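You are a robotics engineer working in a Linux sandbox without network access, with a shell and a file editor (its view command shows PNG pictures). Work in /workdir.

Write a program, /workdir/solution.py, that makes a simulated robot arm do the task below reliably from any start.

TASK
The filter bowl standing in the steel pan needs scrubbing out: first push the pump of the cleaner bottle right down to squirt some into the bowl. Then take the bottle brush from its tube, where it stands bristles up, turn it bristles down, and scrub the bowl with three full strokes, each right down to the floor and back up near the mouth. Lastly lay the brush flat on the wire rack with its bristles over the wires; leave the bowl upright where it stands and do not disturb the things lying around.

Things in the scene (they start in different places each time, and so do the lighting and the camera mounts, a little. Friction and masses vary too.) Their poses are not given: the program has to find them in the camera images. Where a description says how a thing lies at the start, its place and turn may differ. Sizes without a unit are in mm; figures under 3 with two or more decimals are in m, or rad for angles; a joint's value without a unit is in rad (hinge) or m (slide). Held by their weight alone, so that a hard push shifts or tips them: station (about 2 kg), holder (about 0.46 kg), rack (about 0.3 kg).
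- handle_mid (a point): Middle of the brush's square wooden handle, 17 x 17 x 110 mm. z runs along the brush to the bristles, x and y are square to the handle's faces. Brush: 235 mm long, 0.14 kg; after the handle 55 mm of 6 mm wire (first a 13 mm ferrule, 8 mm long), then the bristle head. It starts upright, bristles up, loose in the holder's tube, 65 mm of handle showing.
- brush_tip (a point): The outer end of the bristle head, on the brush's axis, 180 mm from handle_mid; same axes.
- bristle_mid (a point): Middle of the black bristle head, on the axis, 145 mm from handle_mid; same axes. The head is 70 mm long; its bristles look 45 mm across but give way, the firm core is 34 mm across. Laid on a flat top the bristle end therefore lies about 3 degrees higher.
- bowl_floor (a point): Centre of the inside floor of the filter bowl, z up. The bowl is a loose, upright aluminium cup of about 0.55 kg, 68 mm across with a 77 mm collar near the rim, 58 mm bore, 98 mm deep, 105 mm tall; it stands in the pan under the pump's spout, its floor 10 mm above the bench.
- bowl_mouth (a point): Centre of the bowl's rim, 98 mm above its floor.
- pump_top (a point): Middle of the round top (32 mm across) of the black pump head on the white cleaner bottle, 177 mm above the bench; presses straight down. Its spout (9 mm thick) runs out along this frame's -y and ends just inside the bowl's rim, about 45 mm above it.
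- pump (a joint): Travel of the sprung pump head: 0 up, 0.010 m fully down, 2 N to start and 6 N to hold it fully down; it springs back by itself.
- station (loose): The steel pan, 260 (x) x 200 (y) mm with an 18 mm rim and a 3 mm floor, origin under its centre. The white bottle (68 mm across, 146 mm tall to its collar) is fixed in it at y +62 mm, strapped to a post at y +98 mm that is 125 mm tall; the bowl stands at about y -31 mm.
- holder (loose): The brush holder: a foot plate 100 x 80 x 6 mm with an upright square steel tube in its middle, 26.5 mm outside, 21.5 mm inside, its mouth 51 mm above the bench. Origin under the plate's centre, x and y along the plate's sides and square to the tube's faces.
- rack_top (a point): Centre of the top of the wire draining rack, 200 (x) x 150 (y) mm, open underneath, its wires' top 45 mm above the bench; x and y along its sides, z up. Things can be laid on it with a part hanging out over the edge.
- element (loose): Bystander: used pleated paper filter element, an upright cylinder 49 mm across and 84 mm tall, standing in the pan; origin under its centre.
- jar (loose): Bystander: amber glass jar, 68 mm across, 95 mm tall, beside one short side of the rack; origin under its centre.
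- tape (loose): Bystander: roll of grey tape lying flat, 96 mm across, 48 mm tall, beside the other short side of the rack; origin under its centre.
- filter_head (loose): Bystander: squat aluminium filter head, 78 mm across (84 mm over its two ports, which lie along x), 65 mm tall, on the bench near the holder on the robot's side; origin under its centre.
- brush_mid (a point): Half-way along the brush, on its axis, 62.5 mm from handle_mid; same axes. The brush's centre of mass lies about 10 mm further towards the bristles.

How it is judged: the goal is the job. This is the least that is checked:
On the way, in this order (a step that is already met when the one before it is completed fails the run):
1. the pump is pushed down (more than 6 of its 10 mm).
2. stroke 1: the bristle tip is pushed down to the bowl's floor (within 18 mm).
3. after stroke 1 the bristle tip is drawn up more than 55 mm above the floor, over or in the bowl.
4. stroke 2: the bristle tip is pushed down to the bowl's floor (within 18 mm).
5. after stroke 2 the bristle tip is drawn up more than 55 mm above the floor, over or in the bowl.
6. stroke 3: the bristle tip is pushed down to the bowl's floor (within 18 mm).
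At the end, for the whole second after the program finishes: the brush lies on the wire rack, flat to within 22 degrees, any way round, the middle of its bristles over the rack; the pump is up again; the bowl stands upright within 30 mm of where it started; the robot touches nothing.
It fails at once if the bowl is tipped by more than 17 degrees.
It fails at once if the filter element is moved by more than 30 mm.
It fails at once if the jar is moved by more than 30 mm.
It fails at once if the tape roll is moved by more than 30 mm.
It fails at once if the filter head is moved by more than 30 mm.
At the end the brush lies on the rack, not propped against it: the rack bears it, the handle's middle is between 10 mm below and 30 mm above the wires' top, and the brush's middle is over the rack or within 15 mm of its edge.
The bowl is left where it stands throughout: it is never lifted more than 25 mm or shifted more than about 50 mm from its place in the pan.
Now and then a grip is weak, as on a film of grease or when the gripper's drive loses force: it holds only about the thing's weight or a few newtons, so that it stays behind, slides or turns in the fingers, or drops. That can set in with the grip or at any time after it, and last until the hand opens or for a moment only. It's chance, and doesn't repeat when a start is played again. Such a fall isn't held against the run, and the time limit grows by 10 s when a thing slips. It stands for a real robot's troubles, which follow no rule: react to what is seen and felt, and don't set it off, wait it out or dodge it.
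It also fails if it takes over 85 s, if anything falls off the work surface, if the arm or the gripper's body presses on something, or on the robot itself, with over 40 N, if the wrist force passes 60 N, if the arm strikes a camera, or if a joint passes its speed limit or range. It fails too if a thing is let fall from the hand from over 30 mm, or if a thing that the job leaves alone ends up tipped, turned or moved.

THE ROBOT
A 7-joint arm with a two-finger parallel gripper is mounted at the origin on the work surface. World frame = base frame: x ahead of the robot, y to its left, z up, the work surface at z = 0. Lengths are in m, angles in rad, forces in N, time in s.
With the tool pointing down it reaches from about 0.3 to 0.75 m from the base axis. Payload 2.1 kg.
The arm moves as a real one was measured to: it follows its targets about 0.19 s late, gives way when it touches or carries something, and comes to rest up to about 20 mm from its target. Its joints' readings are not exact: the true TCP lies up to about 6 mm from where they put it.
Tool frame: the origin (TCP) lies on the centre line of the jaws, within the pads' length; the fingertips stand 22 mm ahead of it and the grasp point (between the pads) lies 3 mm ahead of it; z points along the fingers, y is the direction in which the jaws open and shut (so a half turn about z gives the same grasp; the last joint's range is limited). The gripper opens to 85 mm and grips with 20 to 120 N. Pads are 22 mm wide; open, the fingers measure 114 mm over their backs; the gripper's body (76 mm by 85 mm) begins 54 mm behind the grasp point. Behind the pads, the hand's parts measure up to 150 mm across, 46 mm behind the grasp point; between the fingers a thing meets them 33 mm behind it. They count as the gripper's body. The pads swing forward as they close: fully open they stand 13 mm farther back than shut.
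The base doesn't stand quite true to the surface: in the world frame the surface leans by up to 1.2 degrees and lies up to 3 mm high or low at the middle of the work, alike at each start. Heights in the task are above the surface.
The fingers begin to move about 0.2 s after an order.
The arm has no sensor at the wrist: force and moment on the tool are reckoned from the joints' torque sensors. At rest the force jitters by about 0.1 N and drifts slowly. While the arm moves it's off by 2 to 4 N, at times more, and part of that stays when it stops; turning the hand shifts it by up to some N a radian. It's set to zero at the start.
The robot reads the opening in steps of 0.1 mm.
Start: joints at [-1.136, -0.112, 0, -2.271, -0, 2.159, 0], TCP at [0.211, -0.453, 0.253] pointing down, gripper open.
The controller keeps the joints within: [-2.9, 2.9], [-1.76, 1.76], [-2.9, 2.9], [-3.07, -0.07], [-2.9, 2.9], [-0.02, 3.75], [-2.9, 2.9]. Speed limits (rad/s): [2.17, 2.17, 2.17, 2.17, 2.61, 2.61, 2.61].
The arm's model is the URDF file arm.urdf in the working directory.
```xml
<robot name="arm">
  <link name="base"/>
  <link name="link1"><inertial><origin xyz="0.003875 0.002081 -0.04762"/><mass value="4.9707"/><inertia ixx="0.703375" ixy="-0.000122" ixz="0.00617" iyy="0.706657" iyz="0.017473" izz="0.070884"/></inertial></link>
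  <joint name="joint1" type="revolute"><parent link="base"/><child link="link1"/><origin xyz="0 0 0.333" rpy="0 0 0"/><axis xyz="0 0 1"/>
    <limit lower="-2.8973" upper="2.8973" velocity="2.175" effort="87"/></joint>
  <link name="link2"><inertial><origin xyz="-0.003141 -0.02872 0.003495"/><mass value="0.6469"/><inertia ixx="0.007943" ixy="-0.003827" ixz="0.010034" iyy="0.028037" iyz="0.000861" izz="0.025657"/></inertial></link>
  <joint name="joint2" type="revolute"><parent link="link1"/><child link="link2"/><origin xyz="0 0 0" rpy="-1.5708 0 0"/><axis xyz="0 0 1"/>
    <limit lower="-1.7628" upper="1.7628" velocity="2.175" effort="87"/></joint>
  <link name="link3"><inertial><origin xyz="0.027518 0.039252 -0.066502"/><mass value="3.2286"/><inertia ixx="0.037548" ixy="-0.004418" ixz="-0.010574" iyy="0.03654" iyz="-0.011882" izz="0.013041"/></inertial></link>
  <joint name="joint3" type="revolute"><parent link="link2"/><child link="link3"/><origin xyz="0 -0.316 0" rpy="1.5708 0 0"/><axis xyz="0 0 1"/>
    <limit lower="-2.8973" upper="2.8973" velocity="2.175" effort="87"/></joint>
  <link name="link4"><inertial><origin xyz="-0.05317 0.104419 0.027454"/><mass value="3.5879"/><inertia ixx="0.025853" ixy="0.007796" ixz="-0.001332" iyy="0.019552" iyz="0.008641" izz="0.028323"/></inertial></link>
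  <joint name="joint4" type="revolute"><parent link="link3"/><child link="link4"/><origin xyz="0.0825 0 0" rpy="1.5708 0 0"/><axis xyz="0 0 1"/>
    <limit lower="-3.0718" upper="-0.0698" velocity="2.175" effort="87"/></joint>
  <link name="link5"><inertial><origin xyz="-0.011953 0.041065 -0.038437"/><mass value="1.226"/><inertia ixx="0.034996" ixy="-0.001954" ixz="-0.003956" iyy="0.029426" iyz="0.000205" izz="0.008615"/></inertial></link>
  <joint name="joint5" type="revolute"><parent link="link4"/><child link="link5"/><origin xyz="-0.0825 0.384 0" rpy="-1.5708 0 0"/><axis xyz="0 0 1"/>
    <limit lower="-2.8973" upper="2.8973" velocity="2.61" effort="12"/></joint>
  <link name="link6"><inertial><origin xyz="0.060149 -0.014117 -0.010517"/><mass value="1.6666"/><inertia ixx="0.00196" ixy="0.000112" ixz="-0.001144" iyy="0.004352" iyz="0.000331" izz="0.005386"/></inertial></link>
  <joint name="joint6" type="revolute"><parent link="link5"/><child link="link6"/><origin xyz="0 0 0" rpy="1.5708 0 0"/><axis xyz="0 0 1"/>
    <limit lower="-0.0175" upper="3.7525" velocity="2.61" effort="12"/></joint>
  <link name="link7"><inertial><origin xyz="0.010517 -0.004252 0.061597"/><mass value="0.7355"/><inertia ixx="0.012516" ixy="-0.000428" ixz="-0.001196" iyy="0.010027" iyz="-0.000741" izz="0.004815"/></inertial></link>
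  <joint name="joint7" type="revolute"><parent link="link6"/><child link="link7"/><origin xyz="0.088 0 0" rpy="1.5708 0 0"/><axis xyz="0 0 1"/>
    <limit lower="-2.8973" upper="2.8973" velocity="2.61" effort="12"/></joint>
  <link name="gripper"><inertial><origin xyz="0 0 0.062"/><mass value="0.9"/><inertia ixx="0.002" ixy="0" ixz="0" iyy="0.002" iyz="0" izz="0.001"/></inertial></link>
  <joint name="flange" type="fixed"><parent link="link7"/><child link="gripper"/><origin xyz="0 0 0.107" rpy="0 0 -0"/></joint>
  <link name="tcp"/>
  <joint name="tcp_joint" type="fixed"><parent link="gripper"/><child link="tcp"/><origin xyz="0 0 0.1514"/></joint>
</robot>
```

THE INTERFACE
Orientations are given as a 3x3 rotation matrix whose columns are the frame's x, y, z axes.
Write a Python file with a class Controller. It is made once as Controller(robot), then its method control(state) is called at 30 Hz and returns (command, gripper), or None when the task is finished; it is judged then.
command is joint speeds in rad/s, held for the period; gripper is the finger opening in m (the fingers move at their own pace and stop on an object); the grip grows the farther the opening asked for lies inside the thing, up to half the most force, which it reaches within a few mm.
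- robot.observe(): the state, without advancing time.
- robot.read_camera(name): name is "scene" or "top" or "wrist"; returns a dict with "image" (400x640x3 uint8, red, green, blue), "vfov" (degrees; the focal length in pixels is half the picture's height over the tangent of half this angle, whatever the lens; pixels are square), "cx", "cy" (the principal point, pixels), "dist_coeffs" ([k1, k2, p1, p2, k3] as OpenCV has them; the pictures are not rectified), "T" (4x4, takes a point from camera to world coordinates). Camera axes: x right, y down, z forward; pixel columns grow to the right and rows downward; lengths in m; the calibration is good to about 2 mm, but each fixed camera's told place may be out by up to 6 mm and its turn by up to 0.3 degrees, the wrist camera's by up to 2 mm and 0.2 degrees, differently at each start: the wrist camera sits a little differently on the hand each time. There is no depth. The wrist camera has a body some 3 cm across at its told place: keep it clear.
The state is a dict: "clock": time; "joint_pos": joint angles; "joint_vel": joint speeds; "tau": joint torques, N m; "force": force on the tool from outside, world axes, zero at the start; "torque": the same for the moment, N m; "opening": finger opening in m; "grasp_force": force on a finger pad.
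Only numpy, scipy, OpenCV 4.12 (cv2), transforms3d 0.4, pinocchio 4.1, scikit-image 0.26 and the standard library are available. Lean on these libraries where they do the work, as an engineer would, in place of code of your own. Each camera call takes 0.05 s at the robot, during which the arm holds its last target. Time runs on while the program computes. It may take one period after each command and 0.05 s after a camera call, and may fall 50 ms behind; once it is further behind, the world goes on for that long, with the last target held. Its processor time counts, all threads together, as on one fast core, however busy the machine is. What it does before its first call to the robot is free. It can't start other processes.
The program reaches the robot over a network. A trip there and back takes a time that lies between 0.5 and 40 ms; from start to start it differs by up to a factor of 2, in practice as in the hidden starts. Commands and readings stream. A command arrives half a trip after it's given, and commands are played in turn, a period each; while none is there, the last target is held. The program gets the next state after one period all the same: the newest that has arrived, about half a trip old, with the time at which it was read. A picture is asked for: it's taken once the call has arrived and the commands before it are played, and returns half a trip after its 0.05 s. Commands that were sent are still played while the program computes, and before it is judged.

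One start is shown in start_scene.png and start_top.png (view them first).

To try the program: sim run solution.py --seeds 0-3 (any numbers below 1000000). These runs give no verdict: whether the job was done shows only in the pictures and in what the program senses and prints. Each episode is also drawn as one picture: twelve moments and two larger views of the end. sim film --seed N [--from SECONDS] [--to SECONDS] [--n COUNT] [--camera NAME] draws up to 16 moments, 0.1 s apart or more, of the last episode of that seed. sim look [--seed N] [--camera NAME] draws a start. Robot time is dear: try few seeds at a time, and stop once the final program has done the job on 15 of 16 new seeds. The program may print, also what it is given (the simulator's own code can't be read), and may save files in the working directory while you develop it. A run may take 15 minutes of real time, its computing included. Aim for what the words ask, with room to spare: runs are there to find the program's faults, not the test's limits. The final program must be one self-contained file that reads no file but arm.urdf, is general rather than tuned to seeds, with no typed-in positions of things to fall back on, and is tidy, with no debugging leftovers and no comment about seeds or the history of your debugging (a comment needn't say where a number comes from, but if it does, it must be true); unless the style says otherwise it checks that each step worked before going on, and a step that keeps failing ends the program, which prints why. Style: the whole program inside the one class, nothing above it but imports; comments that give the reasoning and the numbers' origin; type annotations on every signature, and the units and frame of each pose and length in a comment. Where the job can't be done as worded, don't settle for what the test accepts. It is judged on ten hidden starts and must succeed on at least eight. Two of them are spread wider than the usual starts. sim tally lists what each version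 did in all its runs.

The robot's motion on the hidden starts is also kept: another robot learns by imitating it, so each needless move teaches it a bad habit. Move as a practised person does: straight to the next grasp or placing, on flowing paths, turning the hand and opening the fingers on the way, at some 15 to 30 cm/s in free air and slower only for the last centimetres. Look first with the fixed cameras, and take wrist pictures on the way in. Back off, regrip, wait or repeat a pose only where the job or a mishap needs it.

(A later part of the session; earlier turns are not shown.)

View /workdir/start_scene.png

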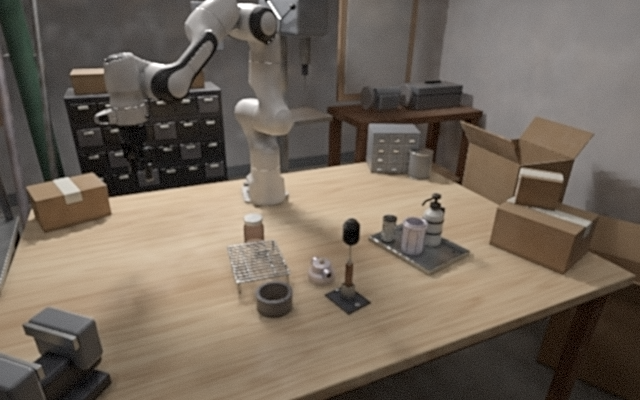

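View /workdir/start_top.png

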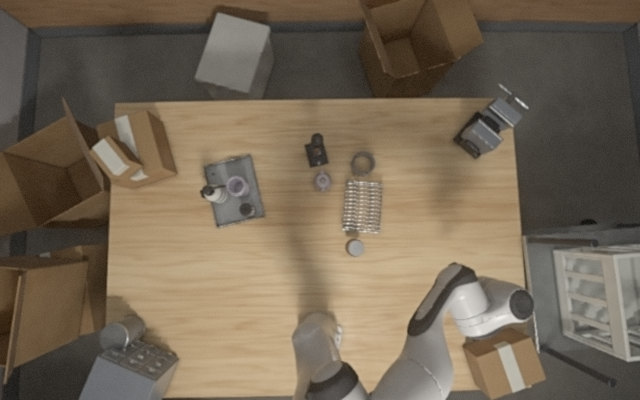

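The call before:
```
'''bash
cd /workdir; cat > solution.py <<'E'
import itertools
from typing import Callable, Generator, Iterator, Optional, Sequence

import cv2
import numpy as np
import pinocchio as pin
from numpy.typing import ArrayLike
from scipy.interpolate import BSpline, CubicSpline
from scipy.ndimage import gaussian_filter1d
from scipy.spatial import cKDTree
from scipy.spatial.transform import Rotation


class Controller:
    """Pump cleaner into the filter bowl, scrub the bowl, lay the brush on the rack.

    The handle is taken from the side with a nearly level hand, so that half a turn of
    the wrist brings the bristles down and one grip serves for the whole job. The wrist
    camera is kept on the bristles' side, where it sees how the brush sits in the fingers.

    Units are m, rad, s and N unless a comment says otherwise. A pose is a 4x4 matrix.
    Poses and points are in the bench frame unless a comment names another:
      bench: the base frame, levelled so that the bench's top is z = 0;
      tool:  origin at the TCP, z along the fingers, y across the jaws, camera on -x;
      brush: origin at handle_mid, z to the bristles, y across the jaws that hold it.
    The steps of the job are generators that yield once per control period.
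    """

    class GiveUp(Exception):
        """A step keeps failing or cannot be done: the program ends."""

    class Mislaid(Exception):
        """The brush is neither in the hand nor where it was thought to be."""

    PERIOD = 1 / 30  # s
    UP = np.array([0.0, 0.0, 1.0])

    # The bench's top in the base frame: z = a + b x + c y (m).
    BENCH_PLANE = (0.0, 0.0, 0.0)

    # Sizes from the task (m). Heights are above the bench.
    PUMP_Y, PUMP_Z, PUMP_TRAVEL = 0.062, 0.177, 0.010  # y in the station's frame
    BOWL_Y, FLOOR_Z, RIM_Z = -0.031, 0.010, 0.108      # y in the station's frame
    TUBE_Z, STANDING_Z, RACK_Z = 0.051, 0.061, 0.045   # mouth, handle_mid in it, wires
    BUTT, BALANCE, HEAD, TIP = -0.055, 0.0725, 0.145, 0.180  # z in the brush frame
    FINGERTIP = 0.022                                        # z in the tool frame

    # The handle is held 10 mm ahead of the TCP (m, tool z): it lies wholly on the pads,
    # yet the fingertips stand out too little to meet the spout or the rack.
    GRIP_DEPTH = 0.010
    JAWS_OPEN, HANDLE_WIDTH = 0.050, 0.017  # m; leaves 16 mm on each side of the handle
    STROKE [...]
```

        for shift in (np.zeros(3), *shifts):
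            joints, index, room = joints[good], index[good], room[good]
            if not len(joints):
                return joints, index, room
            moved, good = self._solve((self._pose(shift) @ tools)[index], joints)
            room = np.minimum(room, self._room(moved, opening, held, ignore).min(1))
            good &= (room > 0.010) & (np.abs(moved - joints).max(1) < 0.7)
        slack = np.minimum(joints - self.Q_MIN, self.Q_MAX - joints).min(1)
        cost = 4 * np.maximum(1.5 - room / 0.02, 0) ** 2 + 4 * np.maximum(0.15 - slack, 0)
        return joints[good], index[good], cost[good]

    # ------------------------------------------------------------------ room and routes

    def _spheres(self, joints: np.ndarray, opening: float,
                 held: Optional[np.ndarray] = None) -> tuple[np.ndarray, np.ndarray]:
        """Centres (N, S, 3) and radii (S) of spheres round forearm, hand and held brush.

        The first six are the pads. The outline was checked against the fixed cameras.
        """
        half = 500 * opening
        # Rows: frame (links 4, 5, 6, tool), centre in that frame and radius, in mm.
        finger = [(-5, half + 3, 16, 7), (5, half + 3, 16, 7), (0, half + 4, -2, 13),
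                  (0, half + 14, -28, 20), (0, 45 + half / 2.5, -45, 18), (0, 48, -70, 18)]
        rows = [(3, x, side * y, z, r) for x, y, z, r in finger for side in (1, -1)]
        rows += [(3, 0, 0, -85, 44), (3, 0, 0, -120, 43), (3, 0, 0, -160, 47),
                 (3, 0, 0, -190, 47), (3, 35, 35, -172, 30), (3, 42, 64, -172, 20),
                 (3, 64, 42, -172, 20), (3, -76, -9, -121, 24),  # the last is the camera
                 (2, 88, -30, 0, 48), (2, 88, 5, 0, 50), (2, 88, 42, 0, 52),
                 (2, 45, 10, 0, 54), (2, 0, 0, -5, 54), (1, 0, 40, 0, 56), (1, 0, 80, 0, 56),
                 (1, 0, 85, -60, 42), (1, 0, 70, -110, 40), (1, 0, 20, -170, 60),
                 (1, 0, 0, -230, 62), (0, -80, 80, 0, 65), (0, 0, 0, 40, 75), (0, 0, 0, -50, 75)]
        table = np.array(rows) / (1, 1000, 1000, 1000, 1000)
        if held is not None:
            centres, radii = self._brush_spheres(held)
            table = np.r_[table, np.c_[np.full(len(radii), 3), centres, radii]]
        frames = self._frames(joints)[:, table[:, 0].astype(int)]
        centres = np.einsum("nsij,sj->nsi", frames[..., :3, :3], table[:, 1:4])
        return centres + frames[..., :3, 3], table[:, 4]

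    def _brush_spheres(self, pose: np.ndarray) -> tuple[np.ndarray, np.ndarray]:
        """Centres and radii (m) of spheres along a brush, in the frame `pose` is given in."""
        along = np.array([-46, -23, 0, 23, 46, 70, 95, 128, 145, 162]) / 1000
        radii = np.array([12, 12, 12, 12, 12, 7, 7, 21, 22, 20]) / 1000
        return self._apply(pose, np.outer(along, self.UP)), radii

    def _obstacles(self, ignore: Sequence[str]) -> np.ndarray:
        """Upright rounded boxes, rows of x, y, yaw, half x, half y, radius, bottom, top."""
        # Rows: thing, y in its frame, then the last five columns, all in mm. The sizes are
        # the task's, but for the spout's, which were triangulated from wrist pictures.
        solids = [("station", 0, 130, 100, 0, 0, 3), ("station", 62, 0, 0, 35, 0, 140),
                  ("station", 98, 15, 4, 0, 0, 125), ("station", 62, 0, 0, 17, 0, 177),
                  ("station", 29, 0, 32, 5, 153, 176), ("station", 99, 130, 1, 0, 0, 18),
                  ("station", -99, 130, 1, 0, 0, 18), ("bowl", 0, 0, 0, 39, 0, 108),
                  ("element", 0, 0, 0, 25, 0, 87), ("holder", 0, 50, 40, 0, 0, 6),
                  ("holder", 0, 14, 14, 0, 0, 51), ("filter_head", 0, 0, 0, 43, 0, 56),
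                  ("filter_head", 0, 0, 0, 14, 0, 65), ("rack", 0, 100, 75, 0, 0, 45),
                  ("jar", 0, 0, 0, 35, 0, 95), ("tape", 0, 0, 0, 48, 0, 48)]
        rows = [(0, 0, 0, 2, 2, 0, -1, 0), (0, 0, 0, 0, 0, 0.11, 0, 0.42)]  # bench, own base
        for name, y, *sizes in solids:
            if name not in ignore:
                pose = self.things[name]
                rows.append((*(pose[:2, 3] + pose[:2, 1] * y / 1000), self._yaw(pose),
                             *np.divide(sizes, 1000)))
        if self.held is None and "brush" not in ignore:
            rows += [(x, y, 0, 0, 0, r, z - r, z + r)
                     for (x, y, z), r in zip(*self._brush_spheres(self.brush))]
        return np.array(rows, np.float32)

    def _room(self, joints: np.ndarray, opening: float, held: Optional[np.ndarray],
              ignore: Sequence[str] = ()) -> np.ndarray:
        """Distance (m) from each sphere to the nearest obstacle, shape (N, S)."""
        centres, radii = self._spheres(joints, opening, held)
        x, y, yaw, half_x, half_y, radius, bottom, top = self._obstacles(ignore).T[..., None, None]
        px, py, pz = np.moveaxis(centres, -1, 0).astype(np.float32)
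        u = np.abs(np.cos(yaw) * (px - x) + np.sin(yaw) * (py - y)) - half_x
        v = np.abs(np.cos(yaw) * (py - y) - np.sin(yaw) * (px - x)) - half_y
        beside = np.sqrt(np.maximum(u, 0) ** 2 + np.maximum(v, 0) ** 2) - radius
        over = np.maximum(pz - top, bottom - pz)
        room = np.sqrt((np.maximum(beside, 0) ** 2 + np.maximum(over, 0) ** 2).min(0)) - radii
        room[:, :6] += 0.012  # the pads have to work close, and the wrist camera guides them
        return room

    def _route(self, lift: float, way_in: np.ndarray) -> np.ndarray:
        """Joint path: straight up by `lift` (m), one smooth arc, then along `way_in`.

        The arc is a spline in joint space whose inner points put the TCP on the straight
        line, raised or drawn towards the base no more than the obstacles demand.
        """
        way_out = self._line(self._reference(), lift * self.UP)
        first, last = self._run_on(way_out), self._run_on(way_in[::-1])
        inner = np.linspace(first, last, 4)[1:3]
        tools = self._frames(inner)[:, 3]
        tools[:, :3, 3] = np.linspace(self._tcp(first)[:3, 3], self._tcp(last)[:3, 3], 4)[1:3]
        inward = -tools[:, :3, 3] * (1, 1, 0)
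        opening = self.JAWS_OPEN if self.held is None else self.HANDLE_WIDTH
        rises = (0, 0.05, 0.10, 0.17, 0.26)  # m
        detours = sorted(itertools.product(rises, rises, (0, 0.15, 0.3)),
                         key=lambda d: d[0] ** 2 + d[1] ** 2 + d[2] ** 2)
        best, choice = -np.inf, None
        for rise_a, rise_b, share in detours:
            shift = np.outer((rise_a, rise_b), self.UP) + share * inward
            middle, _ = self._solve(self._pose(shift) @ tools, inner, turn_weight=0.01)
            arc = BSpline(np.r_[0, 0, 0, np.linspace(0, 1, 4), 1, 1, 1],
                          [way_out[-1], first, *middle, last, way_in[0]], 3)(np.linspace(0, 1, 40))
            room = self._room(arc, opening, self.held)
            # 25 mm all round, tapering to what the two ends themselves have.
            run = self._distances(arc)[:, None]
            wanted = np.minimum(room[0] + 0.15 * run, room[-1] + 0.15 * (run[-1] - run))
            spare = (room - np.minimum(wanted - 0.004, 0.025)).min()
            if spare > best:
                best, choice = spare, arc
            if spare >= 0:
                break
        if best < -0.018:
            raise self.GiveUp("there is no free way for the arm")
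        return np.r_[way_out[:-1], choice, way_in[1:]]

    def _run_on(self, path: np.ndarray) -> np.ndarray:
        """Joints 35 mm beyond a straight path's end, so that an arc joins it smoothly."""
        length = self._distances(path[-2:])[-1]
        step = (path[-1] - path[-2]) * 0.035 / length if length > 0.002 else 0.0
        return np.clip(path[-1] + step, self.Q_MIN, self.Q_MAX)

    def _line(self, joints: np.ndarray, shift: np.ndarray) -> np.ndarray:
        """Joint path that moves the TCP straight by `shift` (m) without turning it."""
        return self._straight(joints, self._pose(shift) @ self._tcp(joints))

    def _straight(self, joints: np.ndarray, goal: np.ndarray) -> np.ndarray:
        """Joint path that moves the TCP straight to a nearby pose, in steps under 5 mm."""
        start = self._tcp(joints)
        count = 2 + int(np.linalg.norm(goal[:3, 3] - start[:3, 3]) / 0.005)
        rough = np.linspace(joints, self._reach(goal, joints), count)
        tools = self._frames(rough)[:, 3]
        tools[:, :3, 3] = np.linspace(start[:3, 3], goal[:3, 3], count)
        return self._solve(tools, rough)[0]

    # ------------------------------------------------------------------ moving

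    def _move(self, path: np.ndarray, speed: float = FREE_SPEED,
              creep: Optional[float] = None) -> None:
        """Start along a joint path; with `creep` (m), slow to 4 cm/s for that last part."""
        run = self._distances(path)
        limit = np.minimum(speed, 0.10 + 3 * run)
        if creep is not None:
            limit = np.minimum(limit, 0.04 + 3 * np.maximum(run[-1] - run - creep, 0))
        spans = np.maximum(np.diff(run) / limit[1:],
                           (np.abs(np.diff(path, axis=0)) / self.JOINT_SPEED).max(1))
        times = np.r_[0, np.cumsum(spans + 1e-6)]
        # A Gaussian of 0.09 s over time turns the steps in speed into gentle ramps.
        ticks = np.arange(-7, times[-1] / self.PERIOD + 8) * self.PERIOD
        samples = np.stack([np.interp(ticks, times, joint) for joint in path.T], 1)
        self._start(gaussian_filter1d(samples, 2.7, axis=0, mode="nearest", radius=7))

    def _start(self, samples: np.ndarray) -> None:
        """Make joint samples, one a period, the reference from now on."""
        self.state = self.robot.observe()  # planning may have taken a while
        self.elapsed = 0.0
        self._set_reference(samples)

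    def _set_reference(self, samples: np.ndarray) -> None:
        """Store the reference as a spline over time, with the TCP's way (m) along it."""
        self.spline = CubicSpline(np.arange(len(samples)) * self.PERIOD, samples,
                                  bc_type="clamped")
        self.run = self._distances(samples)

    def _bend(self, goal: np.ndarray) -> None:
        """Blend the running motion over to a corrected final TCP pose, within 0.5 s."""
        samples = self.spline(self.spline.x)
        change = self._reach(goal, samples[-1]) - samples[-1]
        begin = min(self.elapsed + self.DELAY, self.spline.x[-2])
        share = np.clip((self.spline.x - begin) / min(0.5, self.spline.x[-1] - begin), 0, 1)
        self._set_reference(samples + np.outer(share ** 2 * (3 - 2 * share), change))

    def _reference(self, ahead: float = 0.0, order: int = 0) -> np.ndarray:
        """The joints' reference, or its derivative of that order, `ahead` (s) of now."""
        time = self.elapsed + ahead
        if order and time >= self.spline.x[-1]:
            return np.zeros(7)
        return self.spline(min(time, self.spline.x[-1]), order)

    def _remaining(self) -> float:
        """The way (m) that the TCP's reference has still to go."""
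        return self.run[-1] - np.interp(self.elapsed, self.spline.x, self.run)

    def _step(self) -> Iterator[None]:
        """Let one period of a motion pass, making sure that nothing has gone wrong."""
        yield
        if self.held is not None and self.state["opening"] < 0.003:  # less than the wire
            raise self.Mislaid("it slid out of the fingers")
        if np.linalg.norm((self._tcp() - self._tcp(self._reference()))[:3, 3]) > 0.04:
            raise self.GiveUp("something holds the arm back")

    def _follow(self, until: float = -1.0) -> Iterator[None]:
        """Go on to the motion's end, or until only `until` (m) of it is left."""
        while self.elapsed < self.spline.x[-1] and self._remaining() > until:
            yield from self._step()

    def _go(self, joints: np.ndarray) -> Iterator[None]:
        """Move to a nearby posture."""
        self._move(np.linspace(self._reference(), joints, 12))
        yield from self._follow()

    def _feel(self, within: float, force: float) -> Generator[None, None, Optional[np.ndarray]]:
        """Go on; in the last `within` (m) stop at an upward `force` and return the push."""
        # The reading shifts by some 10 N as the hand turns, so it is zeroed on the spot.
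        readings = [self.state["force"]]
        while self._remaining() > within or self.elapsed < 0.3:
            yield from self._step()
            readings.append(self.state["force"])
        zero = np.median(readings[-5:], axis=0)
        while self.elapsed < self.spline.x[-1] + 0.1:
            yield from self._step()
            readings.append(self.state["force"])
            push = np.mean(readings[-2:], axis=0) - zero
            if push[2] > force:
                self._start(np.array([self.state["joint_pos"]] * 2))
                return push
        return None

    def _brake(self) -> Iterator[None]:
        """Run out smoothly, with a time constant of 0.08 s."""
        fade = 0.08 * (1 - np.exp(-np.arange(9) * self.PERIOD / 0.08))
        self._start(self._reference() + np.outer(fade, self._reference(order=1)))
        yield from self._wait(0.25)

    def _wait(self, seconds: float) -> Iterator[None]:
        """Let time pass; a running motion goes on."""
        end = self.state["clock"] + seconds
        while self.state["clock"] < end:
            yield

    def _take_state(self, state: dict) -> None:
        """Adopt a reading. The reference runs on by the clock, but never leaps over 0.12 s."""
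        self.elapsed += min(state["clock"] - self.state["clock"], 0.12)
        self.state = state

    def _servo(self) -> np.ndarray:
        """Joint speeds that put the soft arm's target where it pulls the arm along the path."""
        joints = self.state["joint_pos"]
        error = self._reference() - joints
        ahead, speed, accel = (self._reference(self.DELAY, order) for order in range(3))
        jac = pin.computeFrameJacobian(self.model, self.data, joints, self.flange_id,
                                       pin.LOCAL_WORLD_ALIGNED)
        spring = np.diag(self.JOINT_SPRING) + jac.T * self.FLANGE_SPRING @ jac
        damper = np.diag(self.JOINT_DAMPER) + jac.T * self.FLANGE_DAMPER @ jac
        mass = pin.crba(self.model, self.data, joints) + np.diag(self.ROTOR_INERTIA)
        self.bias = np.clip(self.bias + self.KI * self.PERIOD * spring @ error,
                            -self.FRICTION, self.FRICTION)
        torque = (mass @ accel + damper @ speed + self.bias
                  + self.KF * self.FRICTION * np.tanh((speed + self.KE * error) / 0.02))
        goal = (ahead + np.linalg.solve(spring, torque) + self.KP * error
                + self.KD * (self._reference(order=1) - self.state["joint_vel"]))
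        goal = np.clip(goal, self.model.lowerPositionLimit + 0.02,
                       self.model.upperPositionLimit - 0.02)
        limit = 0.9 * self.model.velocityLimit
        command = np.clip((goal - self.target) / self.PERIOD, -limit, limit)
        self.target += command * self.PERIOD
        return command

    KP, KD, KI, KE, KF = 1.0, 0.1, 1.5, 2.0, 0.9

    # ------------------------------------------------------------------ seeing

    def _picture(self, name: str) -> dict:
        """Take a picture and add what the fits need.

        Its channels are log brightness, log red/blue and log red/green. Shadows hardly
        change the two ratios; steel is low in the first, the handle high in the second.
        """
        view = dict(self.robot.read_camera(name))
        self._take_state(self.robot.observe())
        logs = cv2.LUT(view["image"], np.log(np.arange(256, dtype=np.float32) + 8))
        view["channels"] = cv2.transform(logs, np.array([[1 / 3] * 3, [1, 0, -1], [1, -1, 0]]))
        view["T"] = self.base @ view["T"]
        view["focal"] = len(logs) / 2 / np.tan(np.radians(view["vfov"]) / 2)  # pixels
        view["arm"] = self._spheres(self.state["joint_pos"][None], self.state["opening"])
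        return view

    @staticmethod
    def _project(view: dict, points: np.ndarray) -> np.ndarray:
        """Pixels of points; OpenCV's lens model, without projectPoints' costly Jacobian."""
        local = (points - view["T"][:3, 3]) @ view["T"][:3, :3]
        depth = np.maximum(local[..., 2], 0.01)
        x, y = np.clip(local[..., 0] / depth, -2, 2), np.clip(local[..., 1] / depth, -2, 2)
        k1, k2, p1, p2, k3 = view["dist_coeffs"]
        r2 = x * x + y * y
        gain = 1 + r2 * (k1 + r2 * (k2 + r2 * k3)) + 2 * (p1 * y + p2 * x)
        return np.stack([(x * gain + p2 * r2) * view["focal"] + view["cx"],
                         (y * gain + p1 * r2) * view["focal"] + view["cy"]], -1)

    @staticmethod
    def _sample(image: np.ndarray, pixels: np.ndarray) -> np.ndarray:
        """Image values at a two-dimensional array of pixels."""
        return cv2.remap(image, pixels.astype(np.float32), None, cv2.INTER_LINEAR,
                         borderMode=cv2.BORDER_REPLICATE)

    def _visible(self, view: dict, points: np.ndarray) -> np.ndarray:
        """Which points (N, 3) are in the picture and not behind the arm."""
        eye = view["T"][:3, 3]
        centres, radii = view["arm"][0][0] - eye, view["arm"][1]
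        ranges = np.linalg.norm(points - eye, axis=1, keepdims=True)
        along = (points - eye) / ranges @ centres.T
        hidden = ((along > radii) & (along < ranges + radii)
                  & ((centres ** 2).sum(1) - along ** 2 < radii ** 2))
        pixels = self._project(view, points)
        inside = (pixels > 3) & (pixels < np.array(view["image"].shape[1::-1]) - 4)
        return inside.all(1) & ~hidden.any(1)

    def _against_wood(self, view: dict) -> tuple[np.ndarray, np.ndarray, np.ndarray]:
        """Maps of how much darker, greyer and redder than the bench a fixed view is."""
        grid = self._grid((0.52, 0), (0.22, 0.5), 0.02, 0.0)  # the arm's working area
        wood = np.median(self._sample(view["channels"], self._project(view, grid)), axis=(0, 1))
        light, warmth, red = cv2.split(view["channels"] - wood)
        return -light, np.clip(-warmth / wood[1], -0.1, 1), red

    @staticmethod
    def _grid(centre: ArrayLike, half: ArrayLike, step: float, height: float) -> np.ndarray:
        """Level grid of points (m), `half` each way in x and y round a centre."""
        x, y = (c + step * np.arange(-round(h / step), round(h / step) + 1)
                for c, h in zip(centre, half))
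        return np.stack(np.broadcast_arrays(x[:, None], y, height), -1)

    def _match(self, view: dict, feature: np.ndarray, height: float, half: ArrayLike,
               area: np.ndarray, allowed: ArrayLike, yaws: Optional[np.ndarray] = None,
               bore: float = -1.0) -> tuple[float, np.ndarray]:
        """Contrast and pose of the best match for a level outline at `height` (m).

        With `yaws` it is a rectangle of half sizes `half`, else a disc of that radius
        with a hole of radius `bore`. It is sought on the `allowed` points of grid `area`.
        """
        step, band = area[1, 0, 0] - area[0, 0, 0], 0.014
        margin = np.ceil((np.linalg.norm(half) + band) / step) * step
        low, high = area[0, 0, :2], area[-1, -1, :2]
        wide = self._grid((low + high) / 2, (high - low) / 2 + margin, step, height)
        plan = self._sample(feature, self._project(view, wide))
        patch = self._grid((0, 0), (margin, margin), step, 0.0)
        best, pose = -np.inf, np.eye(4)
        for yaw in (0.0,) if yaws is None else yaws:
            if yaws is None:
                radius = np.linalg.norm(patch, axis=-1)
                outside = np.maximum(radius - half, bore - radius)
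            else:
                turned = patch @ self._pose((0, 0, 0), yaw)[:3, :2]
                outside = (np.abs(turned) - half).max(-1)
            # The inside, mostly its border, is compared with a band round it.
            inner = np.clip(0.5 - outside / step, 0, 1)
            outer = np.clip(0.5 - (outside - band) / step, 0, 1) - inner
            inner *= np.where(outside > -band, 1, 0.3)
            kernel = (inner / inner.sum() - outer / outer.sum()).astype(np.float32)
            score = np.where(allowed, cv2.matchTemplate(plan, kernel, cv2.TM_CCORR), -1)
            if score.max() > best:
                best, pose = score.max(), self._pose(area.reshape(-1, 3)[score.argmax()], yaw)
        return best, pose

    def _survey(self) -> None:
        """Find everything in the top picture, each thing where the others leave room."""
        self.first_views = [self._picture("top"), self._picture("scene")]
        view = self.first_views[0]
        dark, grey, _ = self._against_wood(view)
        dark = np.clip(dark, 0, 0.9)

        def offset(name: str, grid: np.ndarray) -> np.ndarray:
            """Unsigned x and y (m) of grid points in a thing's frame."""
            return np.abs((grid - self.things[name][:3, 3]) @ self.things[name][:3, :2])

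        def apart(name: str, grid: np.ndarray) -> np.ndarray:
            """Distance (m) of grid points from a thing's centre."""
            return np.linalg.norm(offset(name, grid), axis=-1)

        def off_pan(grid: np.ndarray) -> np.ndarray:
            """Distance (m) of grid points outside the pan's edge."""
            return (offset("station", grid) - (0.13, 0.1)).max(-1)

        def keep(name: str, score: float, pose: np.ndarray) -> None:
            """Accept a match; the faintest thing, the rack, scores 0.13 or more."""
            if score < 0.06:
                raise self.GiveUp(f"the top camera does not show the {name}")
            self.things[name] = pose

        def find_box(name: str, feature: np.ndarray, height: float, half: ArrayLike,
                     allowed: ArrayLike) -> None:
            """Search all the bench within reach coarsely, then finely round the best."""
            _, pose = self._match(view, feature, height, half, bench, in_reach & allowed,
                                  np.radians(np.arange(-90, 90, 10)))
            near = self._grid(pose[:2, 3], (0.01, 0.01), 0.0025, 0.0)
            keep(name, *self._match(view, feature, height, half, near, True,
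                                    self._yaw(pose) + np.radians(np.arange(-8, 9))))

        bench = self._grid((0.5, 0), (0.33, 0.6), 0.007, 0.0)
        in_reach = np.abs(np.linalg.norm(bench, axis=-1) - 0.57) < 0.29
        find_box("station", grey, 0.014, (0.13, 0.1), True)
        find_box("holder", dark, 0.006, (0.05, 0.04), off_pan(bench) > 0.03)
        # The wires cover only about a third of the rack's top.
        find_box("rack", np.minimum(grey, 0.35), self.RACK_Z, (0.1, 0.075),
                 (off_pan(bench) > 0.07) & (apart("holder", bench) > 0.11))

        area = self._grid(self.things["rack"][:2, 3], (0.22, 0.22), 0.003, 0.0)
        ends = ((offset("rack", area)[..., 0] > 0.125) & (offset("rack", area)[..., 1] < 0.08)
                & (apart("holder", area) > 0.07))
        keep("tape", *self._match(view, grey, 0.046, 0.048, area, ends, bore=0.034))
        keep("jar", *self._match(view, grey, 0.095, 0.03, area, ends & (apart("tape", area) > 0.2)))
        area = self._grid(self.things["holder"][:2, 3], (0.2, 0.2), 0.003, 0.0)
        free = np.minimum.reduce([apart(name, area) for name in ("holder", "jar", "tape")]) > 0.07
        free &= (off_pan(area) > 0.03) & (area[..., 0] < self.things["holder"][0, 3])
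        keep("filter_head", *self._match(view, grey, 0.045, 0.034, area, free))
        area = self._grid(self.things["station"][:2, 3], (0.15, 0.15), 0.003, 0.0)
        free = (off_pan(area) < -0.02) & (offset("station", area)[..., 0] > 0.055)
        keep("element", *self._match(view, dark, 0.087, 0.024, area, free))

        # The pan's outline looks the same after half a turn; the black pump tells which.
        both = self.things["station"] @ self._pose((0, 0, 0), np.array([0, np.pi]))
        top = self._grid((0, self.PUMP_Y), (0.008, 0.008), 0.004, self.PUMP_Z).reshape(-1, 3)
        blackness = self._sample(dark, self._project(view, self._apply(both, top))).mean(1)
        self.things["station"] = both[blackness.argmax()]
        self.things["bowl"] = self.things["station"] @ self._pose((0, self.BOWL_Y, 0))
        # The bristles overlap the plate and skew its match, so both are fitted together.
        self.things["holder"], _ = self._fit([view], "holder", self.things["holder"],
                                             (0.003, 0.003, 0, 0, 0, 0.08), reach=2)
        self.brush = self.things["holder"] @ self._pose(self.STANDING_Z * self.UP)

    def _build_shapes(self) -> None:
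        """Convex parts whose outlines are fitted: corners (m, own frame) and inside look."""
        def box(x: float, y: float, low: float, high: float) -> np.ndarray:
            """Corners from half sizes and heights in mm."""
            return np.array(list(itertools.product((-x, x), (-y, y), (low, high)))) / 1000

        def lathe(*rings: tuple[float, float]) -> np.ndarray:
            """Points of a round part from (radius, height) pairs in mm."""
            angles = np.linspace(0, 2 * np.pi, 32, endpoint=False)
            return np.array([(r * np.cos(a), r * np.sin(a), z)
                             for r, z in rings for a in angles]) / 1000

        # The head's rounded ends and the collar's height were read off wrist pictures.
        head = lathe((13, 110), (19, 116), (22.3, 124), (22.3, 165), (19, 173), (12, 180))
        standing = self.STANDING_Z * self.UP
        pump = lathe((16, 170), (16, 176)) + (0, self.PUMP_Y, 0)
        self.shapes = {
            "station": [(box(130, 100, 0, 18), self.GREY), (pump, self.DARK)],
            "bowl": [(lathe((29, 108)), self.DARK), (lathe((38.5, 102)), self.DARK)],
            "holder": [(box(50, 40, 0, 6), self.DARK), (head + standing, self.DARK)],
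            "brush": [(box(8.5, 8.5, -55, 55), self.RED), (head, self.DARK)],
            "brush in tube": [(box(8.5, 8.5, -10, 55), self.RED), (head, self.DARK)],
        }

    def _outline(self, view: dict, shape: str,
                 pose: np.ndarray) -> tuple[np.ndarray, np.ndarray, np.ndarray]:
        """Visible outline: points (m, own frame), outward image normals, channel weights."""
        parts, hulls = [], []
        for corners, look in self.shapes[shape]:
            pixels = self._project(view, self._apply(pose, corners)).astype(np.float32)
            ring = cv2.convexHull(pixels, returnPoints=False).ravel()
            ring = np.r_[ring, ring[0]]
            sides = np.diff(pixels[ring], axis=0)
            lengths = np.linalg.norm(sides, axis=1) + 1e-6
            place = np.interp((np.arange(64) + 0.5) / 64 * lengths.sum(),
                              np.r_[0, np.cumsum(lengths)], np.arange(len(ring)))
            side, share = place.astype(int), place[:, None] % 1
            points = corners[ring[side]] * (1 - share) + corners[ring[side + 1]] * share
            normals = sides[side, ::-1] * (1, -1) / lengths[side, None]
            parts.append(np.c_[points, normals, np.tile(look, (64, 1))])
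            hulls.append(pixels[ring])
        if shape == "holder":  # black on black: no edge shows where its parts overlap
            parts = [part[[cv2.pointPolygonTest(other, tuple(pixel), True) < -1.5
                           for pixel in self._project(view, self._apply(pose, part[:, :3]))]]
                     for part, other in zip(parts, hulls[::-1])]
        table = np.concatenate(parts)
        table = table[self._visible(view, self._apply(pose, table[:, :3]))]
        return table[:, :3], table[:, 3:5], table[:, 5:]

    def _contrast(self, view: dict, shape: str, pixels: np.ndarray, across: np.ndarray,
                  looks: np.ndarray) -> np.ndarray:
        """Strength, 0 to 1, of the expected step from inside to outside at outline pixels."""
        step = ((self._sample(view["channels"], pixels - across)
                 - self._sample(view["channels"], pixels + across)) * looks).sum(-1)
        # The shiny bowl can be lighter or darker than what is behind it.
        step = np.abs(step) if shape == "bowl" else np.maximum(step, 0)
        return step / (step + 0.3)

    def _best_guess(self, view: dict, shape: str, guesses: np.ndarray, slack: float) -> np.ndarray:
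        """The pose whose outline best meets edges within `slack` pixels; the first leads."""
        points, normals, looks = self._outline(view, shape, guesses[0])
        if len(points) < 10:
            return guesses[0]
        pixels = self._project(view, self._apply(guesses, points))
        score = self._contrast(view, shape, pixels, slack * normals, looks).mean(1)
        return guesses[score.argmax()]

    def _fit(self, views: Sequence[dict], shape: str, pose: np.ndarray, spread: ArrayLike,
             reach: int = 6) -> tuple[np.ndarray, float]:
        """Pull an outline on to the edges within `reach` pixels (robust Gauss-Newton).

        `spread` is how far the pose may be out along and about its own axes (m, rad).
        Returns the pose and the share of the visible outline that lies on an edge.
        """
        nudges = np.array([pin.exp6(0.01 * row).homogeneous for row in np.diag(spread)])
        total, support = np.zeros(6), 0.0
        for span in np.maximum(reach * np.array([1, 1, 0.7, 0.5, 0, 0]), 2):
            rows = []
            for view in views:
                points, normals, looks = self._outline(view, shape, pose)
                if len(points) < 10:
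                    continue
                pixels = self._project(view, self._apply(pose, points))
                moved = self._project(view, self._apply(pose @ nudges, points))
                offsets = np.linspace(-span, span, 25)
                strength = self._contrast(view, shape, pixels + offsets[:, None, None] * normals,
                                          normals, looks)
                rows.append(np.c_[100 * ((moved - pixels) * normals).sum(-1).T,
                                  offsets[strength.argmax(0)], strength.max(0)])
            if not rows:
                return pose, 0.0
            table = np.concatenate(rows)
            slopes, gaps, strength = table[:, :6], table[:, 6], table[:, 7]
            step = np.zeros(6)
            for _ in range(3):
                weights = strength ** 2 / (1 + (3 * (gaps - slopes @ step) / span) ** 2)
                step = np.linalg.solve(slopes.T * weights @ slopes + np.eye(6),
                                       slopes.T * weights @ gaps - total)
            total += step
            pose = pose @ pin.exp6(step * spread).homogeneous
            support = np.mean((np.abs(gaps) < 1.6) & (strength > 0.25))
        return pose, float(support)

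    def _around(self, pose: np.ndarray, half: float, step: float) -> np.ndarray:
        """A pose, followed by copies of it shifted up to `half` (m) in x and y."""
        shifts = self._grid((0, 0), (half, half), step, 0.0).reshape(-1, 3)
        return np.r_[pose[None], self._pose(shifts) @ pose]

    def _measure_station(self) -> bool:
        """Refine pan and bowl in a wrist picture; say whether both were made out."""
        view = self._picture("wrist")
        rough = self.things["station"]
        guess = self._best_guess(view, "station", self._around(rough, 0.02, 0.004), 4)
        station, pan_seen = self._fit([view], "station", guess, (0.005, 0.005, 0.003, 0, 0, 0.03))
        guesses = self._around(station @ self._pose((0, self.BOWL_Y, 0)), 0.012, 0.0012)
        bowl, bowl_seen = self._fit([view], "bowl", self._best_guess(view, "bowl", guesses, 1.5),
                                    (0.002, 0.002, 0, 0, 0, 0), reach=2)
        if min(pan_seen, bowl_seen) < 0.4:
            return False
        # The top camera's error is nearly the same for everything it saw.
        error = self._pose((station - rough)[:3, 3] * (1, 1, 0))
        self.things = {name: error @ pose for name, pose in self.things.items()}
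        self.things.update(station=station, bowl=bowl)
        self.brush = error @ self.brush
        return True

    def _measure_brush(self) -> bool:
        """Refine the loose brush's pose in a wrist picture; say whether it was made out."""
        view = self._picture("wrist")
        if self.in_tube:
            shape, spread = "brush in tube", (0.005, 0.005, 0.003, 0.02, 0.02, 0.05)
        else:
            shape, spread = "brush", (0.008, 0.008, 0.008, 0.1, 0.1, 0.2)
        guess = self._best_guess(view, shape, self._around(self.brush, 0.018, 0.003), 5)
        pose, seen = self._fit([view], shape, guess, spread, reach=10)
        if seen > 0.35:
            self.brush = pose
        return seen > 0.35

    def _carried_along(self, old: np.ndarray, new: np.ndarray) -> np.ndarray:
        """The least motion that takes one brush pose to another, but for its own spin."""
        motion = np.eye(4)
        motion[:3, :3] = Rotation.align_vectors(new[:3, 2], old[:3, 2])[0].as_matrix()
        motion[:3, 3] = new[:3, 3] - motion[:3, :3] @ old[:3, 3]
        return motion

    def _slipped(self) -> bool:
        """Measure how the brush sits in the fingers; say whether its tip moved over 8 mm."""
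        view = self._picture("wrist")
        tool = view["T"] @ np.linalg.inv(self.mount)
        # Between flat pads it can only slide in their plane and turn about their normal.
        spread = (0.003, 0.001, 0.005, 0.005, 0.03, 0)
        pose, seen = self._fit([view], "brush", tool @ self.held, spread, reach=10)
        if seen < 0.5:
            along, lean = np.meshgrid(np.arange(-0.055, 0.1, 0.004), np.radians(range(-60, 61, 3)))
            holds = self._hold(along[..., None], lean)
            # The outline changes with the pose, so the range is searched in patches.
            for rows in np.array_split(holds, 3):
                for patch in np.array_split(rows, 4, axis=1):
                    middle = patch[len(patch) // 2, patch.shape[1] // 2]
                    guesses = tool @ np.r_[middle[None], patch.reshape(-1, 4, 4)]
                    other, score = self._fit([view], "brush",
                                             self._best_guess(view, "brush", guesses, 5), spread)
                    if score > seen + 0.05:
                        pose, seen = other, score
        if seen < 0.35:
            return False
        before, self.held = self.held, np.linalg.inv(tool) @ pose
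        moved = np.linalg.norm((self.held - before) @ (0, 0, self.TIP, 1))
        if moved > 0.008:
            print(f"The brush slipped in the fingers, {moved * 1000:.0f} mm at its tip.")
        return moved > 0.008

    # ------------------------------------------------------------------ kinematics

    @staticmethod
    def _pose(point: ArrayLike, yaw: ArrayLike = 0.0, pitch: ArrayLike = 0.0,
              roll: ArrayLike = 0.0) -> np.ndarray:
        """Poses from points (m) and turns about z, then the new y, then the new x."""
        angles = np.stack(np.broadcast_arrays(yaw, pitch, roll), -1)
        pose = np.zeros(np.broadcast_shapes(np.shape(point), angles.shape)[:-1] + (4, 4))
        turns = Rotation.from_euler("ZYX", angles.reshape(-1, 3)).as_matrix()
        pose[..., :3, :3] = turns.reshape(angles.shape + (3,))
        pose[..., :3, 3] = point
        pose[..., 3, 3] = 1
        return pose

    @staticmethod
    def _apply(pose: np.ndarray, points: ArrayLike) -> np.ndarray:
        """Points given in a pose's frame, in its parent frame; many poses give a set each."""
        origin = pose[:3, 3] if pose.ndim == 2 else pose[:, None, :3, 3]
        return np.asarray(points) @ np.swapaxes(pose[..., :3, :3], -1, -2) + origin

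    @staticmethod
    def _yaw(pose: np.ndarray) -> float:
        """Heading (rad) of a pose's x axis."""
        return float(np.arctan2(pose[1, 0], pose[0, 0]))

    def _frames(self, joints: np.ndarray) -> np.ndarray:
        """Poses of links 4, 5, 6 and the TCP for each posture, shape (N, 4, 4, 4)."""
        frames = np.empty((len(joints), 4, 4, 4))
        links = self.data.oMi
        for row, posture in zip(frames, joints):
            pin.forwardKinematics(self.model, self.data, posture)
            row[0], row[1], row[2] = (links[i].homogeneous for i in (4, 5, 6))
            row[3] = pin.updateFramePlacement(self.model, self.data, self.tcp_id).homogeneous
        return frames

    def _tcp(self, joints: Optional[np.ndarray] = None) -> np.ndarray:
        """TCP pose for a posture, by default the measured one."""
        return self._frames((self.state["joint_pos"] if joints is None else joints)[None])[0, 3]

    def _tip(self) -> np.ndarray:
        """Where the held brush's tip is (m)."""
        return self._apply(self._tcp() @ self.held, self.TIP * self.UP)

    def _distances(self, path: np.ndarray) -> np.ndarray:
        """The TCP's way (m) from the start of a joint path to each of its points."""
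        steps = np.diff(self._frames(path)[:, 3, :3, 3], axis=0)
        return np.r_[0, np.cumsum(np.linalg.norm(steps, axis=1))]

    def _solve(self, tools: np.ndarray, joints: np.ndarray,
               turn_weight: float = 1.0) -> tuple[np.ndarray, np.ndarray]:
        """Damped least-squares IK from nearby postures: joints, and which ones arrived."""
        joints = np.array(joints)
        weight = np.repeat([1.0, turn_weight], 3)
        miss = np.full(len(joints), np.inf)
        for _ in range(9):
            active = np.flatnonzero(miss > 2e-4)
            if not len(active):
                break
            now, goal = joints[active], tools[active]
            jac, pose = np.empty((len(now), 6, 7)), np.empty((len(now), 4, 4))
            for i, posture in enumerate(now):
                jac[i] = pin.computeFrameJacobian(self.model, self.data, posture, self.tcp_id,
                                                  pin.LOCAL_WORLD_ALIGNED)
                pose[i] = pin.updateFramePlacement(self.model, self.data, self.tcp_id).homogeneous
            turn = Rotation.from_matrix(goal[:, :3, :3] @ pose[:, :3, :3].transpose(0, 2, 1))
            error = np.c_[(goal - pose)[:, :3, 3], turn.as_rotvec()] * weight
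            jac *= weight[:, None]
            # A joint near the end of its range leaves the work to the others.
            freedom = np.clip(np.minimum(now - self.Q_MIN, self.Q_MAX - now) / 0.3, 0.02, 1)
            back = (jac * freedom[:, None]).transpose(0, 2, 1)
            step = back @ np.linalg.solve(jac @ back + 2e-4 * np.eye(6), error[..., None])
            joints[active] = np.clip(now + np.clip(step[..., 0], -0.4, 0.4), self.Q_MIN, self.Q_MAX)
            miss[active] = np.abs(error).max(1)
        return joints, miss < 0.001

    def _reach(self, tool: np.ndarray, near: np.ndarray) -> np.ndarray:
        """Joints for one TCP pose, close to a given posture."""
        joints = self._solve(tool[None], near[None])[0][0]
        if np.linalg.norm((self._tcp(joints) - tool)[:3, 3]) > 0.01:
            raise self.GiveUp("a pose that the job needs is out of the arm's reach")
        return joints

    def _shift(self, joints: np.ndarray, shift: np.ndarray) -> np.ndarray:
        """Joints with the TCP moved by `shift` (m)."""
        return self._reach(self._pose(shift) @ self._tcp(joints), joints)

    def _describe(self, tools: np.ndarray) -> tuple[np.ndarray, np.ndarray, np.ndarray]:
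        """What joints 1 and 7 leave unchanged of TCP poses, their bearings, their axes."""
        bearing = np.arctan2(tools[:, 1, 3], tools[:, 0, 3])
        local = self._pose((0, 0, 0), -bearing) @ tools
        # The hand is 0.25 m long, which makes directions comparable to places.
        return np.c_[local[:, (0, 2), 3], 0.25 * local[:, :3, 2]], bearing, local[:, :3, :3]

    def _build_postures(self) -> None:
        """Tabulate random elbow-up postures as starting points for the IK."""
        joints = self.rng.uniform(np.r_[0, -0.6, -1.0, self.Q_MIN[3:6], 0],
                                  np.r_[0, 1.55, 1.0, self.Q_MAX[3:6], 0], (150000, 7))
        tools = self._frames(joints)[:, 3]
        useful = (tools[:, 2, 3] > 0) & (tools[:, 2, 3] < 0.35) & (tools[:, 2, 2] < 0.5)
        keys, bearing, axes = self._describe(tools[useful])
        self.postures = (cKDTree(keys), joints[useful], bearing, axes)

    def _similar_postures(self, tools: np.ndarray) -> tuple[np.ndarray, np.ndarray]:
        """Eight tabulated postures turned towards each TCP pose, and that pose's index."""
        tree, table, table_bearing, table_axes = self.postures
        keys, bearing, axes = self._describe(tools)
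        near = tree.query(keys, 8)[1].ravel()
        index = np.repeat(np.arange(len(tools)), 8)
        joints = table[near]
        joints[:, 0] = bearing[index] - table_bearing[near]
        x_axis = np.einsum("nij,ni->nj", table_axes[near], axes[index, :, 0])
        joints[:, 6] = np.arctan2(x_axis[:, 1], x_axis[:, 0])
        return joints, index
E
python - <<'E'
import re
s=open('/workdir/solution.py').read()
s=s.replace('''        view = self.first_views[0]
''','''        # The wrist camera's pose in the tool frame, read while the arm stands still.
        self.mount = np.linalg.inv(self._tcp()) @ self._picture("wrist")["T"]
        view = self.first_views[0]
''')
open('/workdir/solution.py','w').write(s)
E
cat > dev/off.py <<'E'
import os;os.environ['OMP_NUM_THREADS']=os.environ['OPENBLAS_NUM_THREADS']='1'
import sys;sys.path[:0]=['.','dev']
import pickle,time,numpy as np,pinocchio as pin,cv2
from solution import Controller
np.set_printoptions(precision=2,suppress=True,linewidth=220)
C=Controller
class Fake:
    def __init__(s,seed,fr=1,dl=.04,ideal=False):
        s.d=pickle.load(open(f'data/s{seed}.pkl','rb'));s.q=s.d['state']['joint_pos'].copy();s.v=np.zeros(7);s.t=0;s.T=[0];s.Q=[s.q.copy()];s.op=.085
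        s.m=pin.buildModelFromUrdf('arm.urdf');s.D=s.m.createData();s.fr=fr;s.dl=dl;s.f=np.zeros(7);s.F=np.zeros(3);s.ideal=ideal;s.rec=[]
    def observe(s): return dict(clock=s.t,joint_pos=s.q.copy(),joint_vel=s.v+np.random.randn(7)*.001,force=s.F.copy(),opening=s.op,grasp_force=0)
    def read_camera(s,n): s.adv(np.zeros(7),.075);return s.d[n]
    def adv(s,v,T):
        s.T.append(s.t+T);s.Q.append(s.Q[-1]+v*T);n=int(T/.004)+1;h=T/n;TT=s.T[-8:];QQ=np.array(s.Q[-8:])
        if s.ideal: s.t+=T;return
        J=pin.computeFrameJacobian(s.m,s.D,s.q,s.m.getFrameId('gripper'),pin.LOCAL_WORLD_ALIGNED)
        K=np.diag(C.JOINT_SPRING)+J.T*C.FLANGE_SPRING*1.1@J;Dm=np.diag(C.JOINT_DAMPER)*.95+J.T*C.FLANGE_DAMPER@J;M=pin.crba(s.m,s.D,s.q)+np.diag(C.ROTOR_INERTIA)*.8;Mi=np.linalg.inv(M+h*Dm)*h
        for i in range(n):
            s.t+=h;tg=np.array([np.interp(s.t-s.dl,TT,x) for x in QQ.T])
            v=s.v+Mi@(K@(tg-s.q)-Dm@s.v+[.31,.6,0,-.3,-.11,.24,-.13]+s.f);fc=C.FRICTION*s.fr
            for it in range(3):
                for j in range(7):
                    f=min(max(s.f[j]-v[j]/Mi[j,j],-fc[j]),fc[j]);v+=Mi[:,j]*(f-s.f[j]);s.f[j]=f
            s.v=v;s.q=s.q+h*v
_P=[]
class Off(Controller):
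    layout=None
    def _build_postures(s):
        if not _P: super()._build_postures();_P.append(s.postures)
        s.postures=_P[0]
    def _survey(s):
        if s.layout is None: return super()._survey()
        s.things=dict(s.layout);s.brush=s.things['holder']@s._pose(s.STANDING_Z*s.UP)
    def _measure_station(s): s._picture('wrist');return True
    _measure_brush=_measure_station
    def _slipped(s): s._picture('wrist');return False
def run(c,r):
    L=[];G=[.085]*6
    while r.t<85:
        o=c.control(r.observe())
        if o is None:break
        T=c._tcp(r.q);Tr=c._tcp(c._reference());tip=np.array([-.14,0,.01,1])
        L.append(np.r_[r.t,(T-Tr)[:3,3],((T-Tr)@tip)[:3],T[:3,3],o[0],r.v,r.q])
        r.adv(o[0],1/30);G.append(o[1]);g=G[-6]
        if r.ideal: r.q=c._reference(1/30)
        if g<.017 and max(G[20:]+[0])>.04:g=.017
        r.op+=np.clip(g-r.op,-.005,.005);T=c._tcp(r.q);f=0
        if c.held is None:
            p=c._pump_pose(0)[:3,3]
            if np.linalg.norm(T[:2,3]-p[:2])<.015: f=max(p[2]-T[2,3],0)*1000
        else:
            t=c._apply(T@c.held,(0,0,.18));f=max(.01-t[2],0)*3000 if abs((T@c.held)[2,2])>.5 else max(.066-t[2],0)*3000
        r.F=np.array([0,0,f])
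    return np.array(L)
if __name__=='__main__':
    from plot import *
    r=Fake(int(sys.argv[1]));c=Off(r);L=run(c,r);t=L[:,0]
    cv2.imwrite('pics/m.png',np.vstack([plot(t,L[:,1:4]*1e3,'tcp err'),plot(t,L[:,4:7]*1e3,'tip err'),plot(t,L[:,7:10],'pos'),plot(t,np.linalg.norm(np.gradient(L[:,7:10],t,axis=0),axis=1),'speed'),plot(t,L[:,10:17],'cmd'),plot(t,L[:,17:24],'v'),plot(t,L[:,24:31],'q')]))
E
time python dev/off.py 0
```

View /workdir/pics/m.png

```text
Stopped: there is no free way for the arm.

real	0m2.771s
user	0m2.073s
sys	0m0.354s
```

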